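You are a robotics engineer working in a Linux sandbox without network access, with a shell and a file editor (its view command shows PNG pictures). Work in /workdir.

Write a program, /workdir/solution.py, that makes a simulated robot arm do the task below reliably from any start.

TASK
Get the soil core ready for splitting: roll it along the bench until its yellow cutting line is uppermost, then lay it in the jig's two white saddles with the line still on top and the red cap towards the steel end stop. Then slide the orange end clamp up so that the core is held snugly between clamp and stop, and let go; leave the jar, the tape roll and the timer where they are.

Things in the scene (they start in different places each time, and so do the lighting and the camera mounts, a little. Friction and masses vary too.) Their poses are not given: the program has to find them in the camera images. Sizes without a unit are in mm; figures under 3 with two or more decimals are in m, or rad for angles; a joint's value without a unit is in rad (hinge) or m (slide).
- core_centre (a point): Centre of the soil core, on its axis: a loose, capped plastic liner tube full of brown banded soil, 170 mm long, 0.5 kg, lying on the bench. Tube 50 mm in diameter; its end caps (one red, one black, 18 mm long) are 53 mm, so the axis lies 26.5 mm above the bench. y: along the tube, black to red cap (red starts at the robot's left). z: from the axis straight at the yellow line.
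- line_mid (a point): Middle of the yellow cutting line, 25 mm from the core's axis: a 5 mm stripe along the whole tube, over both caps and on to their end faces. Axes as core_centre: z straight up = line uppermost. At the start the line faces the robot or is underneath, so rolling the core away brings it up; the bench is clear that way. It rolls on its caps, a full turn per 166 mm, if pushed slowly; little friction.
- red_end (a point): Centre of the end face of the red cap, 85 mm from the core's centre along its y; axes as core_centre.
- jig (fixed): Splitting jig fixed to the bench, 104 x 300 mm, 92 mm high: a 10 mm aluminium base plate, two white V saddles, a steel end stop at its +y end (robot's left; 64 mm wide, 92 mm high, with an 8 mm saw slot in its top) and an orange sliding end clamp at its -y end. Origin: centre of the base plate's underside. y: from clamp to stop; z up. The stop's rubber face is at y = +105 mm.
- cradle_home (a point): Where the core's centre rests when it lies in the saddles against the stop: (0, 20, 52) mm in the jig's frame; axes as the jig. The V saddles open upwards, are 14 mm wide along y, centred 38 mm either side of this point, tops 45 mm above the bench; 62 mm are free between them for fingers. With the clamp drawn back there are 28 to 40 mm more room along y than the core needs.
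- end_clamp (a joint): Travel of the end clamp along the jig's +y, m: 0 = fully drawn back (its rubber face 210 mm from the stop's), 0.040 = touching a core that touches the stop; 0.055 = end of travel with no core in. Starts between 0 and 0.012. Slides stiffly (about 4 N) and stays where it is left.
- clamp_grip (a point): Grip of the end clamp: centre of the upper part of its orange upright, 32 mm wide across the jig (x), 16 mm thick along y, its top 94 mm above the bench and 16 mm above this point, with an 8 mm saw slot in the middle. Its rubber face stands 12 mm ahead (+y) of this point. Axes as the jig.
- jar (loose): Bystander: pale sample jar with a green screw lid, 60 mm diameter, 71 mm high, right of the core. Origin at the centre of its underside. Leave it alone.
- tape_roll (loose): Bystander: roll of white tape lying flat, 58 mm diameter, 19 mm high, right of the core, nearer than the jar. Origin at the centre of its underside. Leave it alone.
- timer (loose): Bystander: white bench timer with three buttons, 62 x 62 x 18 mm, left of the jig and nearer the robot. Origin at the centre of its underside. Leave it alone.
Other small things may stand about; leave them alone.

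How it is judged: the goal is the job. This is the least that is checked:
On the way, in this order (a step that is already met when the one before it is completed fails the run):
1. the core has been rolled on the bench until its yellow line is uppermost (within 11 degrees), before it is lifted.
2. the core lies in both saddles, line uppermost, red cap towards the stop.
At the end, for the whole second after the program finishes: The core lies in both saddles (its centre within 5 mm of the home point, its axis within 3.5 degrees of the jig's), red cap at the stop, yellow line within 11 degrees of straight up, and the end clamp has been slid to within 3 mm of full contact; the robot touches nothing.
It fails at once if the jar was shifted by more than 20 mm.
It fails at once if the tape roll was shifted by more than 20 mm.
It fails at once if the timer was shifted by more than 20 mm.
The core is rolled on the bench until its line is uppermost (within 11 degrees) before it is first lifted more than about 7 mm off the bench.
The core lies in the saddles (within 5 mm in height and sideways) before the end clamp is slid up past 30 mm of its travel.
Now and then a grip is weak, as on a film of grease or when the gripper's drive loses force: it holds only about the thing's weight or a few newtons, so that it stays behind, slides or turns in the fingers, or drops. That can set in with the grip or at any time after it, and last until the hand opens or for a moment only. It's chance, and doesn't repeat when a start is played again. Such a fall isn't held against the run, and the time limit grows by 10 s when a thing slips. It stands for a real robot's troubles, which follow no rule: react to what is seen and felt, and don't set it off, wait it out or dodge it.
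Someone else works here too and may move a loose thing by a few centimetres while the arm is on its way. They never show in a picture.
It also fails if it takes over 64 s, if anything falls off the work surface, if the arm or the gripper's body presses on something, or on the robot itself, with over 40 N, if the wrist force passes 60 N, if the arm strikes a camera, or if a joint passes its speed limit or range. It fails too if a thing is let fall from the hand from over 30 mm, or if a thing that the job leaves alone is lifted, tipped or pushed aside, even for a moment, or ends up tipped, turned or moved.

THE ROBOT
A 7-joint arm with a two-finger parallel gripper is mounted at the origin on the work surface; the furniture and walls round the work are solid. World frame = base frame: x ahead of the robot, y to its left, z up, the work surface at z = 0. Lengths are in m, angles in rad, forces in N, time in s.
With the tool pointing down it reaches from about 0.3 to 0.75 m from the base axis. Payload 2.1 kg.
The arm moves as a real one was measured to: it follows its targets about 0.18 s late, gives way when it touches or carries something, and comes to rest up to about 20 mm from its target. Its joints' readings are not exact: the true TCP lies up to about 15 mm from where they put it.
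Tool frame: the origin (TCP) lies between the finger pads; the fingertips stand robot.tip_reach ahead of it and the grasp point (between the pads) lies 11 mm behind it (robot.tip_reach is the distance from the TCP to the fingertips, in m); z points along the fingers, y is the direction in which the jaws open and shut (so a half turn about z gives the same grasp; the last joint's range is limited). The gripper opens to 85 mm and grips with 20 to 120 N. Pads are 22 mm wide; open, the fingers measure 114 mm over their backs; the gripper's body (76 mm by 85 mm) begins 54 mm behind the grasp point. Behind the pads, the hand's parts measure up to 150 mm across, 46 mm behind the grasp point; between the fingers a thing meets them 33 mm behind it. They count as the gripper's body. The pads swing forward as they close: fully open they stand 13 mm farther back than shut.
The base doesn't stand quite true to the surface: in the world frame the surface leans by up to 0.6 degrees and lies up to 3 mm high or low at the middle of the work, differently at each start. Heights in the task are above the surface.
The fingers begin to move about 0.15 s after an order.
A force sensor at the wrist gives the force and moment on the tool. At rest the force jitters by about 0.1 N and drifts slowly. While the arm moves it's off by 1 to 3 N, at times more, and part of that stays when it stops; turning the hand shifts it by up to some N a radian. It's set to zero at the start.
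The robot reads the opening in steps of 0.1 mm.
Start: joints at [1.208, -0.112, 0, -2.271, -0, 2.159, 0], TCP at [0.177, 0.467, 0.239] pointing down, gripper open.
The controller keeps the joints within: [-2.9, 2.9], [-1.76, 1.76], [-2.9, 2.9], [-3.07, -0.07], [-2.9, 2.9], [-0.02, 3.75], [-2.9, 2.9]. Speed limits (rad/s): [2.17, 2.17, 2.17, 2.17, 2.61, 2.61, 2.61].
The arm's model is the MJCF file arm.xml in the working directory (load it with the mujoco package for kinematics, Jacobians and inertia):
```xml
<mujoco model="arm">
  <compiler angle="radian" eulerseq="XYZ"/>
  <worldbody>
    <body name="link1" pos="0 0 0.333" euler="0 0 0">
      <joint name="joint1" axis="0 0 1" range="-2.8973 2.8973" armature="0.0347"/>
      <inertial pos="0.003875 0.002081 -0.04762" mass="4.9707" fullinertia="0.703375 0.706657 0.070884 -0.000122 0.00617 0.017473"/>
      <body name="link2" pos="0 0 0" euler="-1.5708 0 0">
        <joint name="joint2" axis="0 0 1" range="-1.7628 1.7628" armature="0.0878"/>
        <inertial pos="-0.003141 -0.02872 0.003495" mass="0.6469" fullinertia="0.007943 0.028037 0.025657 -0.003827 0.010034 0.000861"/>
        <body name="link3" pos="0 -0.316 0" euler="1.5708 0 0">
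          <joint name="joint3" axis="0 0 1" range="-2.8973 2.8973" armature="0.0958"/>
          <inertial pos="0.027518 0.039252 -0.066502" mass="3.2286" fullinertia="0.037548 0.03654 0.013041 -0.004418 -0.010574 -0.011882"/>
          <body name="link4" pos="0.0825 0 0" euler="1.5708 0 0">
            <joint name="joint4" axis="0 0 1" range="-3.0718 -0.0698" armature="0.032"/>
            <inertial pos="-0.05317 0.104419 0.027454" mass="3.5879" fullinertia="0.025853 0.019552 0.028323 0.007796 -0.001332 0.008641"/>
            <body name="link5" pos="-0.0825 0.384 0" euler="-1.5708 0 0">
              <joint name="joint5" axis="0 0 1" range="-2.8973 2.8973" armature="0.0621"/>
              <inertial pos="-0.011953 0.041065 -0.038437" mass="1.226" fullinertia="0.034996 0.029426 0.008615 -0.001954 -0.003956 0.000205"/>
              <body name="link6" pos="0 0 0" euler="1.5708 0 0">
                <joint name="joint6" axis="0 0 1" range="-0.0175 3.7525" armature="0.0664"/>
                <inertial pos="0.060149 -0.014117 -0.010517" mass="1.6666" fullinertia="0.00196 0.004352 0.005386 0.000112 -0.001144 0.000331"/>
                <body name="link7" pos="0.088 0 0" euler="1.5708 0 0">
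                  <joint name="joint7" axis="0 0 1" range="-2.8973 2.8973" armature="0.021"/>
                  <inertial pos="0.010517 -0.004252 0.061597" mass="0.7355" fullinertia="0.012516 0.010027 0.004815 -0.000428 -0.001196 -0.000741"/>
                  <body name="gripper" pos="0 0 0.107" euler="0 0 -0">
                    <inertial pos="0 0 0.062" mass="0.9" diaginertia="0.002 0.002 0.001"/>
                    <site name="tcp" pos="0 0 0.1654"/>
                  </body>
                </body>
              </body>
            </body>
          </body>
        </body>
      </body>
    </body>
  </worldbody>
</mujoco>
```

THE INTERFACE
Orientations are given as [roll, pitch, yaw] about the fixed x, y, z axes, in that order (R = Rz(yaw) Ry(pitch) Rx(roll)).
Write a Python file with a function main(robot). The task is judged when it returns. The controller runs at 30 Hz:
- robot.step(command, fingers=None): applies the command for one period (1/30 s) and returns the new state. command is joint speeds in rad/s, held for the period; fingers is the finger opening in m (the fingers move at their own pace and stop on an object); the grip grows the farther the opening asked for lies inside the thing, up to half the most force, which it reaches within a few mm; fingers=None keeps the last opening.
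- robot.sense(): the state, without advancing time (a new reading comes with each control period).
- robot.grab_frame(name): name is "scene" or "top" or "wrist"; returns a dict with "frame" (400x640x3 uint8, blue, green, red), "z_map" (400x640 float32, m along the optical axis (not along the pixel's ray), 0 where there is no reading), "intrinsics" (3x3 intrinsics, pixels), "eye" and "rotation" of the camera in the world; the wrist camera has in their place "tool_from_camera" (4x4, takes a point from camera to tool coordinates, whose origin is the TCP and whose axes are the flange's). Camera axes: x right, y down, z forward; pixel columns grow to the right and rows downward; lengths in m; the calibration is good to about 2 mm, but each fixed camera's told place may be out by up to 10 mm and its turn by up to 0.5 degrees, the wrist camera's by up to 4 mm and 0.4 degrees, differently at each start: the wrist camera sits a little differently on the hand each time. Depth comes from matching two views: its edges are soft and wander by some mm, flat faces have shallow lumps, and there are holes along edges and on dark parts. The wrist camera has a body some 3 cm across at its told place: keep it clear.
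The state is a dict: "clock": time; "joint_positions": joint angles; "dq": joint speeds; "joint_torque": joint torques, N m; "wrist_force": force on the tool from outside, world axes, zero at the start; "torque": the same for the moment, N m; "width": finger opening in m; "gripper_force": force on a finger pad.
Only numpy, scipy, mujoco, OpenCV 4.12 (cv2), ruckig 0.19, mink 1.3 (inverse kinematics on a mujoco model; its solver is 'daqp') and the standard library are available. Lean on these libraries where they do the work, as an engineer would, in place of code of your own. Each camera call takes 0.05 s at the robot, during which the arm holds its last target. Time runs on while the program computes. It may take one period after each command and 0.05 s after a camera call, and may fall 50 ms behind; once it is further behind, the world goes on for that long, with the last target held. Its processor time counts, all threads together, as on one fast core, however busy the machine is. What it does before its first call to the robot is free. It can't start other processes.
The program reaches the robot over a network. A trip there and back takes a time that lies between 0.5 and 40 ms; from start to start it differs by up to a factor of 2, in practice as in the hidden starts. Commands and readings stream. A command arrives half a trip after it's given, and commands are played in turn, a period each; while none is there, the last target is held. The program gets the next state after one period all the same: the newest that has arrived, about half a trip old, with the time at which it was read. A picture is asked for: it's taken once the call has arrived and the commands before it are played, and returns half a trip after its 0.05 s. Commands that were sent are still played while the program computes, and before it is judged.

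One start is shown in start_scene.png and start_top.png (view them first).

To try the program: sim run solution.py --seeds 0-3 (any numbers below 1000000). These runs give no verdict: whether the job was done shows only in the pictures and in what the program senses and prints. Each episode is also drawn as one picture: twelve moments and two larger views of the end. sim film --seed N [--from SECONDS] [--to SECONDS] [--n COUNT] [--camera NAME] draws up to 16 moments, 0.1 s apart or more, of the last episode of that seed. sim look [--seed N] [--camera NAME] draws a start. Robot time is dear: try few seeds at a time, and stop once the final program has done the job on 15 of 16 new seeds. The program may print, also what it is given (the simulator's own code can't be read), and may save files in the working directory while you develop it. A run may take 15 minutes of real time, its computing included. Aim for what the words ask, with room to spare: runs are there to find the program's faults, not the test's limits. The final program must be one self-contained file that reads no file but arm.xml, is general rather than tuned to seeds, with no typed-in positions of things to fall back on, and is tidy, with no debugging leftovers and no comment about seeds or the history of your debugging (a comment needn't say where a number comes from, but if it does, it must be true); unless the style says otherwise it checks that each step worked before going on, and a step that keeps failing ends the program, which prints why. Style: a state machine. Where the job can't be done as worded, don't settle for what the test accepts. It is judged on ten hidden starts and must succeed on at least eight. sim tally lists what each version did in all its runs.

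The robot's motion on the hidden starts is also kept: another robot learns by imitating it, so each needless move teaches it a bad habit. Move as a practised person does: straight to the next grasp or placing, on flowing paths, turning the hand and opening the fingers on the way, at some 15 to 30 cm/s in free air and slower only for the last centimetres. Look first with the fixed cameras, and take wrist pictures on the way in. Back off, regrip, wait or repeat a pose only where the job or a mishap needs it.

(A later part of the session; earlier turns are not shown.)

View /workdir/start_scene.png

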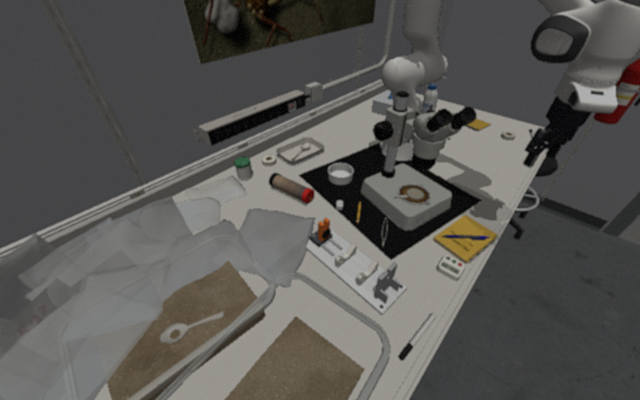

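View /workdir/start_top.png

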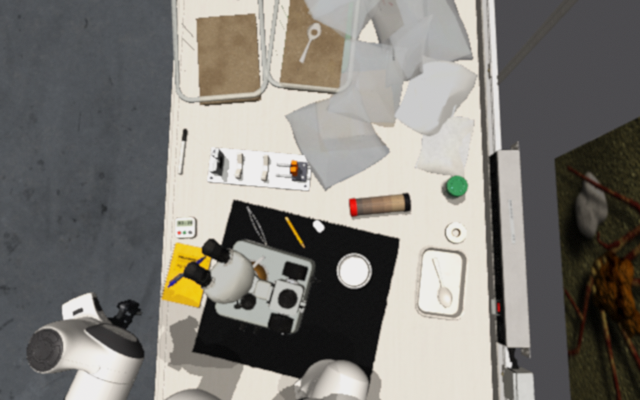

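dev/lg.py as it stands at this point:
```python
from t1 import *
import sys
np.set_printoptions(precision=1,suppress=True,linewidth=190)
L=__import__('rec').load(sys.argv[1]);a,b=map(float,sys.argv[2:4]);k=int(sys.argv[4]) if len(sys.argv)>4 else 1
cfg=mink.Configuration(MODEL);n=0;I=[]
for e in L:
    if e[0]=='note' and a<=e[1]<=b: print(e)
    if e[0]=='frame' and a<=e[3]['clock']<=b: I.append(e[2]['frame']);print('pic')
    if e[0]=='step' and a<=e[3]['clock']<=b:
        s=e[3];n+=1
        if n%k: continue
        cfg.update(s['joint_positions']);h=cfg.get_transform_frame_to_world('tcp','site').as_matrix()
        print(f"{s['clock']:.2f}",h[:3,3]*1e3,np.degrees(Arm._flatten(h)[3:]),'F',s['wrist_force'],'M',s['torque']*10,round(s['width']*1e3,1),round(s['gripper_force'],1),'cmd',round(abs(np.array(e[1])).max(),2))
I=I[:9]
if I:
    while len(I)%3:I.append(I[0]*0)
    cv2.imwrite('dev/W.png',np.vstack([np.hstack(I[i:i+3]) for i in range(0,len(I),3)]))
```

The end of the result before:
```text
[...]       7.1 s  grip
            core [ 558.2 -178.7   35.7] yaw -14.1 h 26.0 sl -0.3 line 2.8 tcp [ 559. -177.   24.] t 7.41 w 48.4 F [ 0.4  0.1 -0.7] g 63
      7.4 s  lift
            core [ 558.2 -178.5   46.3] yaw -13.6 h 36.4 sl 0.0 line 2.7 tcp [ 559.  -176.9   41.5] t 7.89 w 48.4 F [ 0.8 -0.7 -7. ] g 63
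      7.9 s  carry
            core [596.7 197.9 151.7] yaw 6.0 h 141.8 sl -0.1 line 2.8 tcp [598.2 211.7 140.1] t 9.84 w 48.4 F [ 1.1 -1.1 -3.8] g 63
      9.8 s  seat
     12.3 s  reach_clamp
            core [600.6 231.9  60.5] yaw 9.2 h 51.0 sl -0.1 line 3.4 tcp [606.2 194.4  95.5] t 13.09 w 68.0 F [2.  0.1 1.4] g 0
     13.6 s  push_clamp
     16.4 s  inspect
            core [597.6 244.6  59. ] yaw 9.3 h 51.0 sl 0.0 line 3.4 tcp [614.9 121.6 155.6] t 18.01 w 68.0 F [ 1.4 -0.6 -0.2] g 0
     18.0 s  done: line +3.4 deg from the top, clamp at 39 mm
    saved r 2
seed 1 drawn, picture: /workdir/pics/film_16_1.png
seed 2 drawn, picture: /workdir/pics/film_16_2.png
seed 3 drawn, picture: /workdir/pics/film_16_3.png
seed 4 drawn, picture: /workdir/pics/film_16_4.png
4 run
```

```bash
cd /workdir; python dev/lg.py 4 10.6 19.6 3
```

View /workdir/pics/film_16_2.png

```text
10.68 [618.8 203.2  59.6] [-0.9  0.6 84.8] F [ 0.8  1.3 -7.4] M [0.1 0.  0.1] 48.4 62.7 cmd 0.05
10.78 [618.5 203.8  52.3] [-0.9  0.6 85. ] F [ 0.4  0.5 -6.7] M [0.1 0.1 0.1] 48.4 62.7 cmd 0.06
10.88 [618.5 203.8  49.5] [-0.9  0.6 85.1] F [-0.2  0.3 -5.7] M [-0.  -0.1  0.1] 48.4 62.7 cmd 0.07
10.97 [618.4 203.9  48.8] [-0.9  0.5 85.1] F [-0.1 -0.2 -4.5] M [-0.8  1.   0.1] 48.4 62.6 cmd 0.03
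11.07 [618.4 204.   48.7] [-0.9  0.5 85.2] F [-0.2 -0.8 -3.6] M [-2.2  1.3  0.3] 48.4 62.6 cmd 0.06
11.18 [618.5 204.2  48.6] [-0.9  0.4 85.3] F [-0.8 -1.4 -2. ] M [-4.2  2.8  0.6] 48.4 62.6 cmd 0.07
11.28 [618.6 204.2  48.4] [-0.9  0.4 85.4] F [-1.1 -2.1  0.1] M [-6.3  3.9  0.9] 48.4 62.8 cmd 0.05
11.38 [618.6 204.2  48.2] [-0.9  0.3 85.5] F [-2.3 -2.9  3.5] M [-6.9  7.3  1.5] 48.4 63.2 cmd 0.12
11.47 [618.7 204.2  48.1] [-1.   0.3 85.5] F [-2.1 -1.8  3.8] M [-4.2  7.   1.4] 48.4 63.3 cmd 0.08
11.57 [618.6 204.3  48.1] [-1.1  0.3 85.5] F [-1.5 -2.4  5.4] M [-5.9  6.3  1.6] 48.4 63.6 cmd 0.07
11.68 [618.6 204.3  48. ] [-1.3  0.2 85.5] F [-1.1 -2.4  5.7] M [-6.2  4.8  1.5] 48.4 63.6 cmd 0.07
11.78 [618.5 204.4  48. ] [-1.5  0.2 85.5] F [ 0.  -2.5  6.9] M [-6.7  2.8  1.3] 48.4 63.7 cmd 0.18
11.88 [618.5 204.4  48. ] [-1.7  0.2 85.5] F [ 1.2 -2.2  6.1] M [-5.9 -0.5  1. ] 48.4 63.7 cmd 0.31
11.97 [618.5 204.4  48. ] [-1.7  0.2 85.5] F [ 1.5 -2.2  6.4] M [-6.1 -1.   0.9] 48.4 63.7 cmd 0.04
12.07 [618.5 204.4  48. ] [-1.7  0.2 85.5] F [ 1.4 -2.2  6.2] M [-6.1 -0.9  1.1] 48.4 63.7 cmd 0.05
12.18 [618.5 204.4  48. ] [-1.7  0.2 85.5] F [ 1.4 -2.1  6.3] M [-6.1 -1.   1. ] 48.4 63.7 cmd 0.04
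12.28 [618.5 204.4  48. ] [-1.7  0.2 85.5] F [ 1.4 -2.3  6.4] M [-6.3 -1.   0.9] 48.4 63.7 cmd 0.02
12.38 [618.5 204.4  48. ] [-1.7  0.2 85.5] F [ 1.4 -2.4  7. ] M [-6.7 -0.8  1. ] 48.4 63.7 cmd 0.03
12.47 [618.4 204.4  47.9] [-1.7  0.2 85.5] F [ 1.8 -2.5  7.1] M [-6.7 -2.   0.8] 48.4 63.7 cmd 0.15
12.57 [618.4 204.4  47.9] [-1.7  0.2 85.5] F [ 2.1 -2.3  8.7] M [-6.3 -2.4  1. ] 48.4 63.9 cmd 0.04
12.68 [618.3 204.5  47.8] [-1.7  0.1 85.5] F [ 2.3 -2.9  9.7] M [-7.9 -3.6  1.5] 48.4 64.0 cmd 0.13
12.78 [618.3 204.5  47.7] [-1.6  0.1 85.5] F [ 2.6 -3.6 11.5] M [-10.   -3.9   2.1] 48.4 64.2 cmd 0.06
12.88 [618.2 204.5  47.7] [-1.6  0.1 85.4] F [ 2.6 -3.8 11.7] M [-10.4  -4.7   2.7] 48.4 64.2 cmd 0.07
12.97 [618.2 204.5  47.7] [-1.5  0.1 85.4] F [ 2.  -4.1 12.3] M [-11.   -3.9   2.7] 48.4 64.2 cmd 0.08
13.07 [618.3 204.5  47.7] [-1.4  0.2 85.4] F [ 1.2 -4.2 12.9] M [-11.3  -2.9   2.6] 48.4 64.3 cmd 0.08
13.18 [618.3 204.4  47.7] [-1.2  0.2 85.4] F [ 0.  -4.4 13.6] M [-11.5  -1.6   2.7] 48.4 64.4 cmd 0.07
13.28 [618.3 204.4  47.7] [-1.   0.2 85.4] F [-0.1 -4.  13.2] M [-11.4  -1.6   2.3] 48.4 64.4 cmd 0.09
13.38 [618.3 204.4  47.7] [-0.9  0.2 85.4] F [-0.5 -4.3 13.3] M [-11.2  -0.9   2.1] 48.4 64.4 cmd 0.03
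13.47 [618.4 204.3  47.7] [-0.8  0.3 85.4] F [-0.8 -4.1 13.1] M [-10.5   0.2   1.5] 48.4 64.4 cmd 0.04
13.57 [618.2 204.4  47.5] [-0.7  0.3 85.4] F [ 2.1 -0.9  3.1] M [-0.7 -6.2  1.1] 49.9 3.9 cmd 0.01
13.68 [614.  206.7  40. ] [-0.1  0.3 85.3] F [ 0.8 -0.1 -0.2] M [ 0.  -0.3 -0. ] 63.9 0.0 cmd 0.02
('note', 13.675, 'reach_clamp')
13.78 [609.  208.1  30.3] [ 0.7  0.6 85.4] F [5.2 0.2 1.9] M [ -1.7 -14.8   0.1] 68.0 2.5 cmd 0.34
13.88 [609.2 207.9  28. ] [ 0.6  0.7 85.5] F [ 0.9 -0.2 -1.3] M [-1.1 -1.6  0.1] 68.0 0.3 cmd 0.41
13.97 [610.8 209.2  32.5] [ 0.4  0.4 85.5] F [ 0.   0.5 -0.8] M [-0.8 -0.2  0.1] 68.0 0.0 cmd 0.35
14.07 [613.2 211.3  45.1] [-0.  -0.  85.7] F [ 1.2  0.3 -0.8] M [-0.2 -0.4 -0. ] 68.0 0.0 cmd 0.27
14.18 [615.3 211.4  63.5] [-0.3 -0.3 86. ] F [0.8 1.2 0.8] M [0.6 0.  0.3] 68.0 0.0 cmd 0.63
14.28 [617.7 205.4  80.4] [-0.5 -0.4 86. ] F [-0.2  2.3  0.8] M [ 1.6 -0.1  0.1] 68.0 0.0 cmd 0.51
14.38 [618.9 189.6  89.6] [-0.7 -0.4 85.2] F [ 2.1  0.7 -0.1] M [ 0.9 -0.5  0. ] 68.0 0.0 cmd 0.31
pic
14.53 [615.6 155.7  91.6] [-0.6 -0.  84.5] F [-1.6 -1.7 -1.2] M [-2.  -0.2  0. ] 68.0 0.0 cmd 0.27
14.62 [612.9 137.7  91. ] [-0.5  0.1 84.4] F [-0.4  0.5  0.5] M [-0.9 -0.1  0.1] 68.0 0.0 cmd 0.27
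14.72 [610.4 122.7  90.3] [-0.5  0.2 84.4] F [-0.2  1.1  0.6] M [-0.2  0.  -0. ] 68.0 0.0 cmd 0.29
14.82 [608.3 107.   89.7] [-0.6  0.3 84.6] F [-0.2  1.1 -0.3] M [ 0.2  0.2 -0. ] 68.0 0.0 cmd 0.26
14.93 [606.8  89.4  89.6] [-0.6  0.4 84.7] F [-1.9  1.   0.4] M [-0.2  0.1  0.1] 68.0 0.0 cmd 0.14
15.03 [605.6  72.4  89.9] [-0.6  0.4 84.8] F [-0.8 -1.7  0.4] M [-1.5  0.2  0.1] 68.0 0.0 cmd 0.06
('note', 15.025, 'push_clamp')
15.12 [604.7  61.2  90.3] [-0.6  0.3 84.8] F [-0.1 -0.5  0.8] M [-1.9  0.3  0.1] 68.0 0.0 cmd 0.17
15.22 [604.8  57.4  90.7] [-0.6  0.3 84.8] F [ 0.2 -0.2  0. ] M [-1.3  0.2  0.2] 62.2 0.0 cmd 0.02
15.32 [604.8  57.3  90.7] [-0.6  0.3 84.8] F [0.  0.6 0.2] M [-0.4  0.1  0. ] 47.5 0.0 cmd 0.01
15.43 [604.8  57.3  90.7] [-0.6  0.3 84.8] F [ 0.3  0.3 -0.1] M [-0.6  0.1  0.1] 32.2 0.0 cmd 0.01
15.53 [604.8  57.3  90.7] [-0.6  0.3 84.8] F [0.2 0.2 0.1] M [-0.5 -0.1  0. ] 17.2 0.0 cmd 0.13
15.62 [604.8  57.4  90.7] [-0.6  0.3 84.8] F [0.3 0.1 0.3] M [-1.  -0.1  0. ] 8.0 0.0 cmd 0.13
15.72 [604.7  59.3  90.8] [-0.6  0.3 85. ] F [0.7 0.1 0.3] M [-1.  -0.1 -0. ] 8.0 0.0 cmd 0.09
15.82 [604.7  63.8  91.1] [-0.6  0.3 85.4] F [-0.   0.4  0.5] M [-0.7  0.2  0.1] 8.0 0.0 cmd 0.09
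15.93 [605.2  69.7  92.1] [-0.8  0.3 85.9] F [1.1 1.3 0.7] M [-0.4  0.1  0.1] 8.0 0.0 cmd 0.12
16.02 [605.5  73.1  92.4] [-0.8  0.3 85.9] F [ 0.8 -3.8 -1. ] M [-11.4  -0.8  -0.4] 8.0 2.0 cmd 0.13
16.12 [605.6  74.7  92.4] [-0.9  0.3 85.7] F [ 0.1 -4.3 -1.7] M [-12.4  -0.3  -0.3] 8.0 2.1 cmd 0.13
16.23 [605.9  77.9  92.4] [-0.9  0.3 85.5] F [ 0.2 -5.  -1.3] M [-13.1   0.8  -0.1] 8.0 2.2 cmd 0.11
16.32 [606.4  83.5  92.5] [-0.9  0.3 85.3] F [ 0.5 -4.3 -0.7] M [-13.    0.6   0. ] 8.0 2.3 cmd 0.09
16.43 [606.8  87.8  92.6] [-1.   0.5 85.3] F [-0.8 -8.8 -0.2] M [-26.2   3.4   0.4] 8.0 4.9 cmd 0.07
16.52 [606.8  87.9  92.7] [-0.9  0.7 85.1] F [-0.9 -9.3 -0.5] M [-25.7   3.6   0.7] 8.0 4.8 cmd 0.07
16.62 [606.8  88.   92.7] [-0.8  0.8 85. ] F [ -1.5 -10.7  -0.2] M [-30.4   4.4   0.7] 8.0 5.6 cmd 0.07
16.73 [606.9  89.   92.7] [-0.8  0.9 84.9] F [ -2.  -12.   -0.3] M [-31.5   4.7   0.9] 8.0 5.8 cmd 0.07
16.82 [607.2  92.2  92.8] [-0.7  1.  84.9] F [ -2.2 -12.    0.3] M [-32.1   4.8   0.9] 8.0 6.0 cmd 0.06
16.93 [607.7  96.8  92.8] [-0.7  1.  84.9] F [ -1.9 -12.4   1.3] M [-32.9   4.9   0.8] 8.0 6.1 cmd 0.03
17.02 [608.1 101.5  92.9] [-0.8  1.  85. ] F [ -0.9 -11.8   0.2] M [-33.3   5.3   0.8] 8.0 6.3 cmd 0.05
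17.12 [608.3 103.5  92.9] [-0.8  1.1 85. ] F [ -2.6 -14.2   0.9] M [-40.4   7.    0.9] 8.0 7.6 cmd 0.04
17.23 [608.3 103.5  92.9] [-0.8  1.1 85. ] F [ -2.5 -13.7   1.5] M [-38.5   7.1   0.7] 8.0 7.3 cmd 0.03
17.32 [608.3 103.5  92.9] [-0.8  1.1 85. ] F [ -2.5 -13.7   1.3] M [-38.1   7.    0.8] 8.0 7.2 cmd 0.03
17.43 [608.3 103.6  92.9] [-0.8  1.1 85.1] F [ -2.6 -14.6   1.2] M [-40.1   7.1   0.7] 8.0 7.5 cmd 0.03
17.52 [608.3 103.6  92.9] [-0.8  1.1 85.1] F [ -2.6 -15.2   0.9] M [-41.8   7.2   0.8] 8.0 7.9 cmd 0.03
17.62 [608.3 103.6  92.9] [-0.8  1.1 85.1] F [ -2.6 -15.9   0.9] M [-43.6   7.4   0.9] 8.0 8.2 cmd 0.03
17.73 [608.3 103.7  93. ] [-0.8  1.1 85.1] F [ -2.7 -16.6   0.7] M [-45.5   7.5   0.9] 8.0 8.6 cmd 0.03
('note', 17.7917, 'inspect')
17.82 [608.4 103.8  93. ] [-0.8  1.1 85.1] F [ -2.9 -17.3   1. ] M [-47.9   8.3   0.9] 8.0 9.0 cmd 0.67
17.93 [608.4 103.6  92.9] [-0.8  1.1 85.1] F [ -3.1 -15.2   0.9] M [-41.7   8.6   0.8] 8.0 7.8 cmd 0.25
18.02 [608.4 103.4  92.9] [-0.8  1.1 85. ] F [ -3.3 -12.9   1.1] M [-35.4   9.2   0.9] 8.0 6.7 cmd 0.17
18.12 [608.5 103.2  93. ] [-0.8  1.1 85. ] F [-3.1 -9.8 -1.3] M [-28.    8.5   0.9] 8.0 5.3 cmd 0.27
18.23 [610.1 103.   94.4] [-0.9  0.8 84.9] F [ 3.7 -8.5 -6. ] M [-24.6  -7.7   0.9] 18.7 4.3 cmd 0.31
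18.32 [613.  102.8  99.7] [-1.3  0.5 84.8] F [ 2.8 -8.2 -6.1] M [-24.   -5.3   1.2] 33.8 4.0 cmd 0.38
18.43 [614.4 108.4 112.4] [-1.4 -0.1 85. ] F [ 0.6 -0.1 -0.1] M [-1.6  0.3  0. ] 48.7 0.0 cmd 0.26
18.52 [614.5 120.7 134. ] [-1.3 -1.1 85.3] F [ 1.4  3.7 -2.7] M [0.8 0.  0. ] 63.3 0.0 cmd 0.1
18.62 [613.2 125.4 153.3] [-1.3 -1.4 85.5] F [0.1 1.4 1.8] M [0.7 0.1 0.1] 68.0 0.0 cmd 0.1
18.73 [611.8 123.2 163.5] [-1.3 -1.5 85.5] F [0.7 1.3 1.5] M [-0.1  0.8  0.1] 68.0 0.0 cmd 0.22
18.82 [612.  117.4 164.8] [-1.2 -1.4 85.1] F [1.5 1.7 0.1] M [-0.5 -0.4  0.1] 68.0 0.0 cmd 0.07
18.93 [610.1 109.6 161.7] [-0.8 -1.2 84.4] F [ 0.1  0.4 -0.6] M [-1.   0.   0.1] 68.0 0.0 cmd 0.06
19.02 [607.7 102.2 158.4] [-0.4 -0.9 83.9] F [-0.2  0.1 -1.4] M [-1.2  0.1  0. ] 68.0 0.0 cmd 0.04
19.12 [605.8  96.9 156. ] [-0.2 -0.5 83.7] F [ 0.6 -0.6  0.1] M [-1.2  0.1  0.1] 68.0 0.0 cmd 0.04
19.23 [604.8  94.  154.5] [-0.1 -0.2 83.7] F [ 0.2 -0.1  0.3] M [-0.8  0.1  0.1] 68.0 0.0 cmd 0.04
19.32 [604.7  92.5 153.7] [-0.2 -0.1 83.8] F [0.2 0.3 0.1] M [-0.6  0.   0.2] 68.0 0.0 cmd 0.04
pic
('note', 19.4083, 'done: line +0.9 deg from the top, clamp at 41 mm')
```

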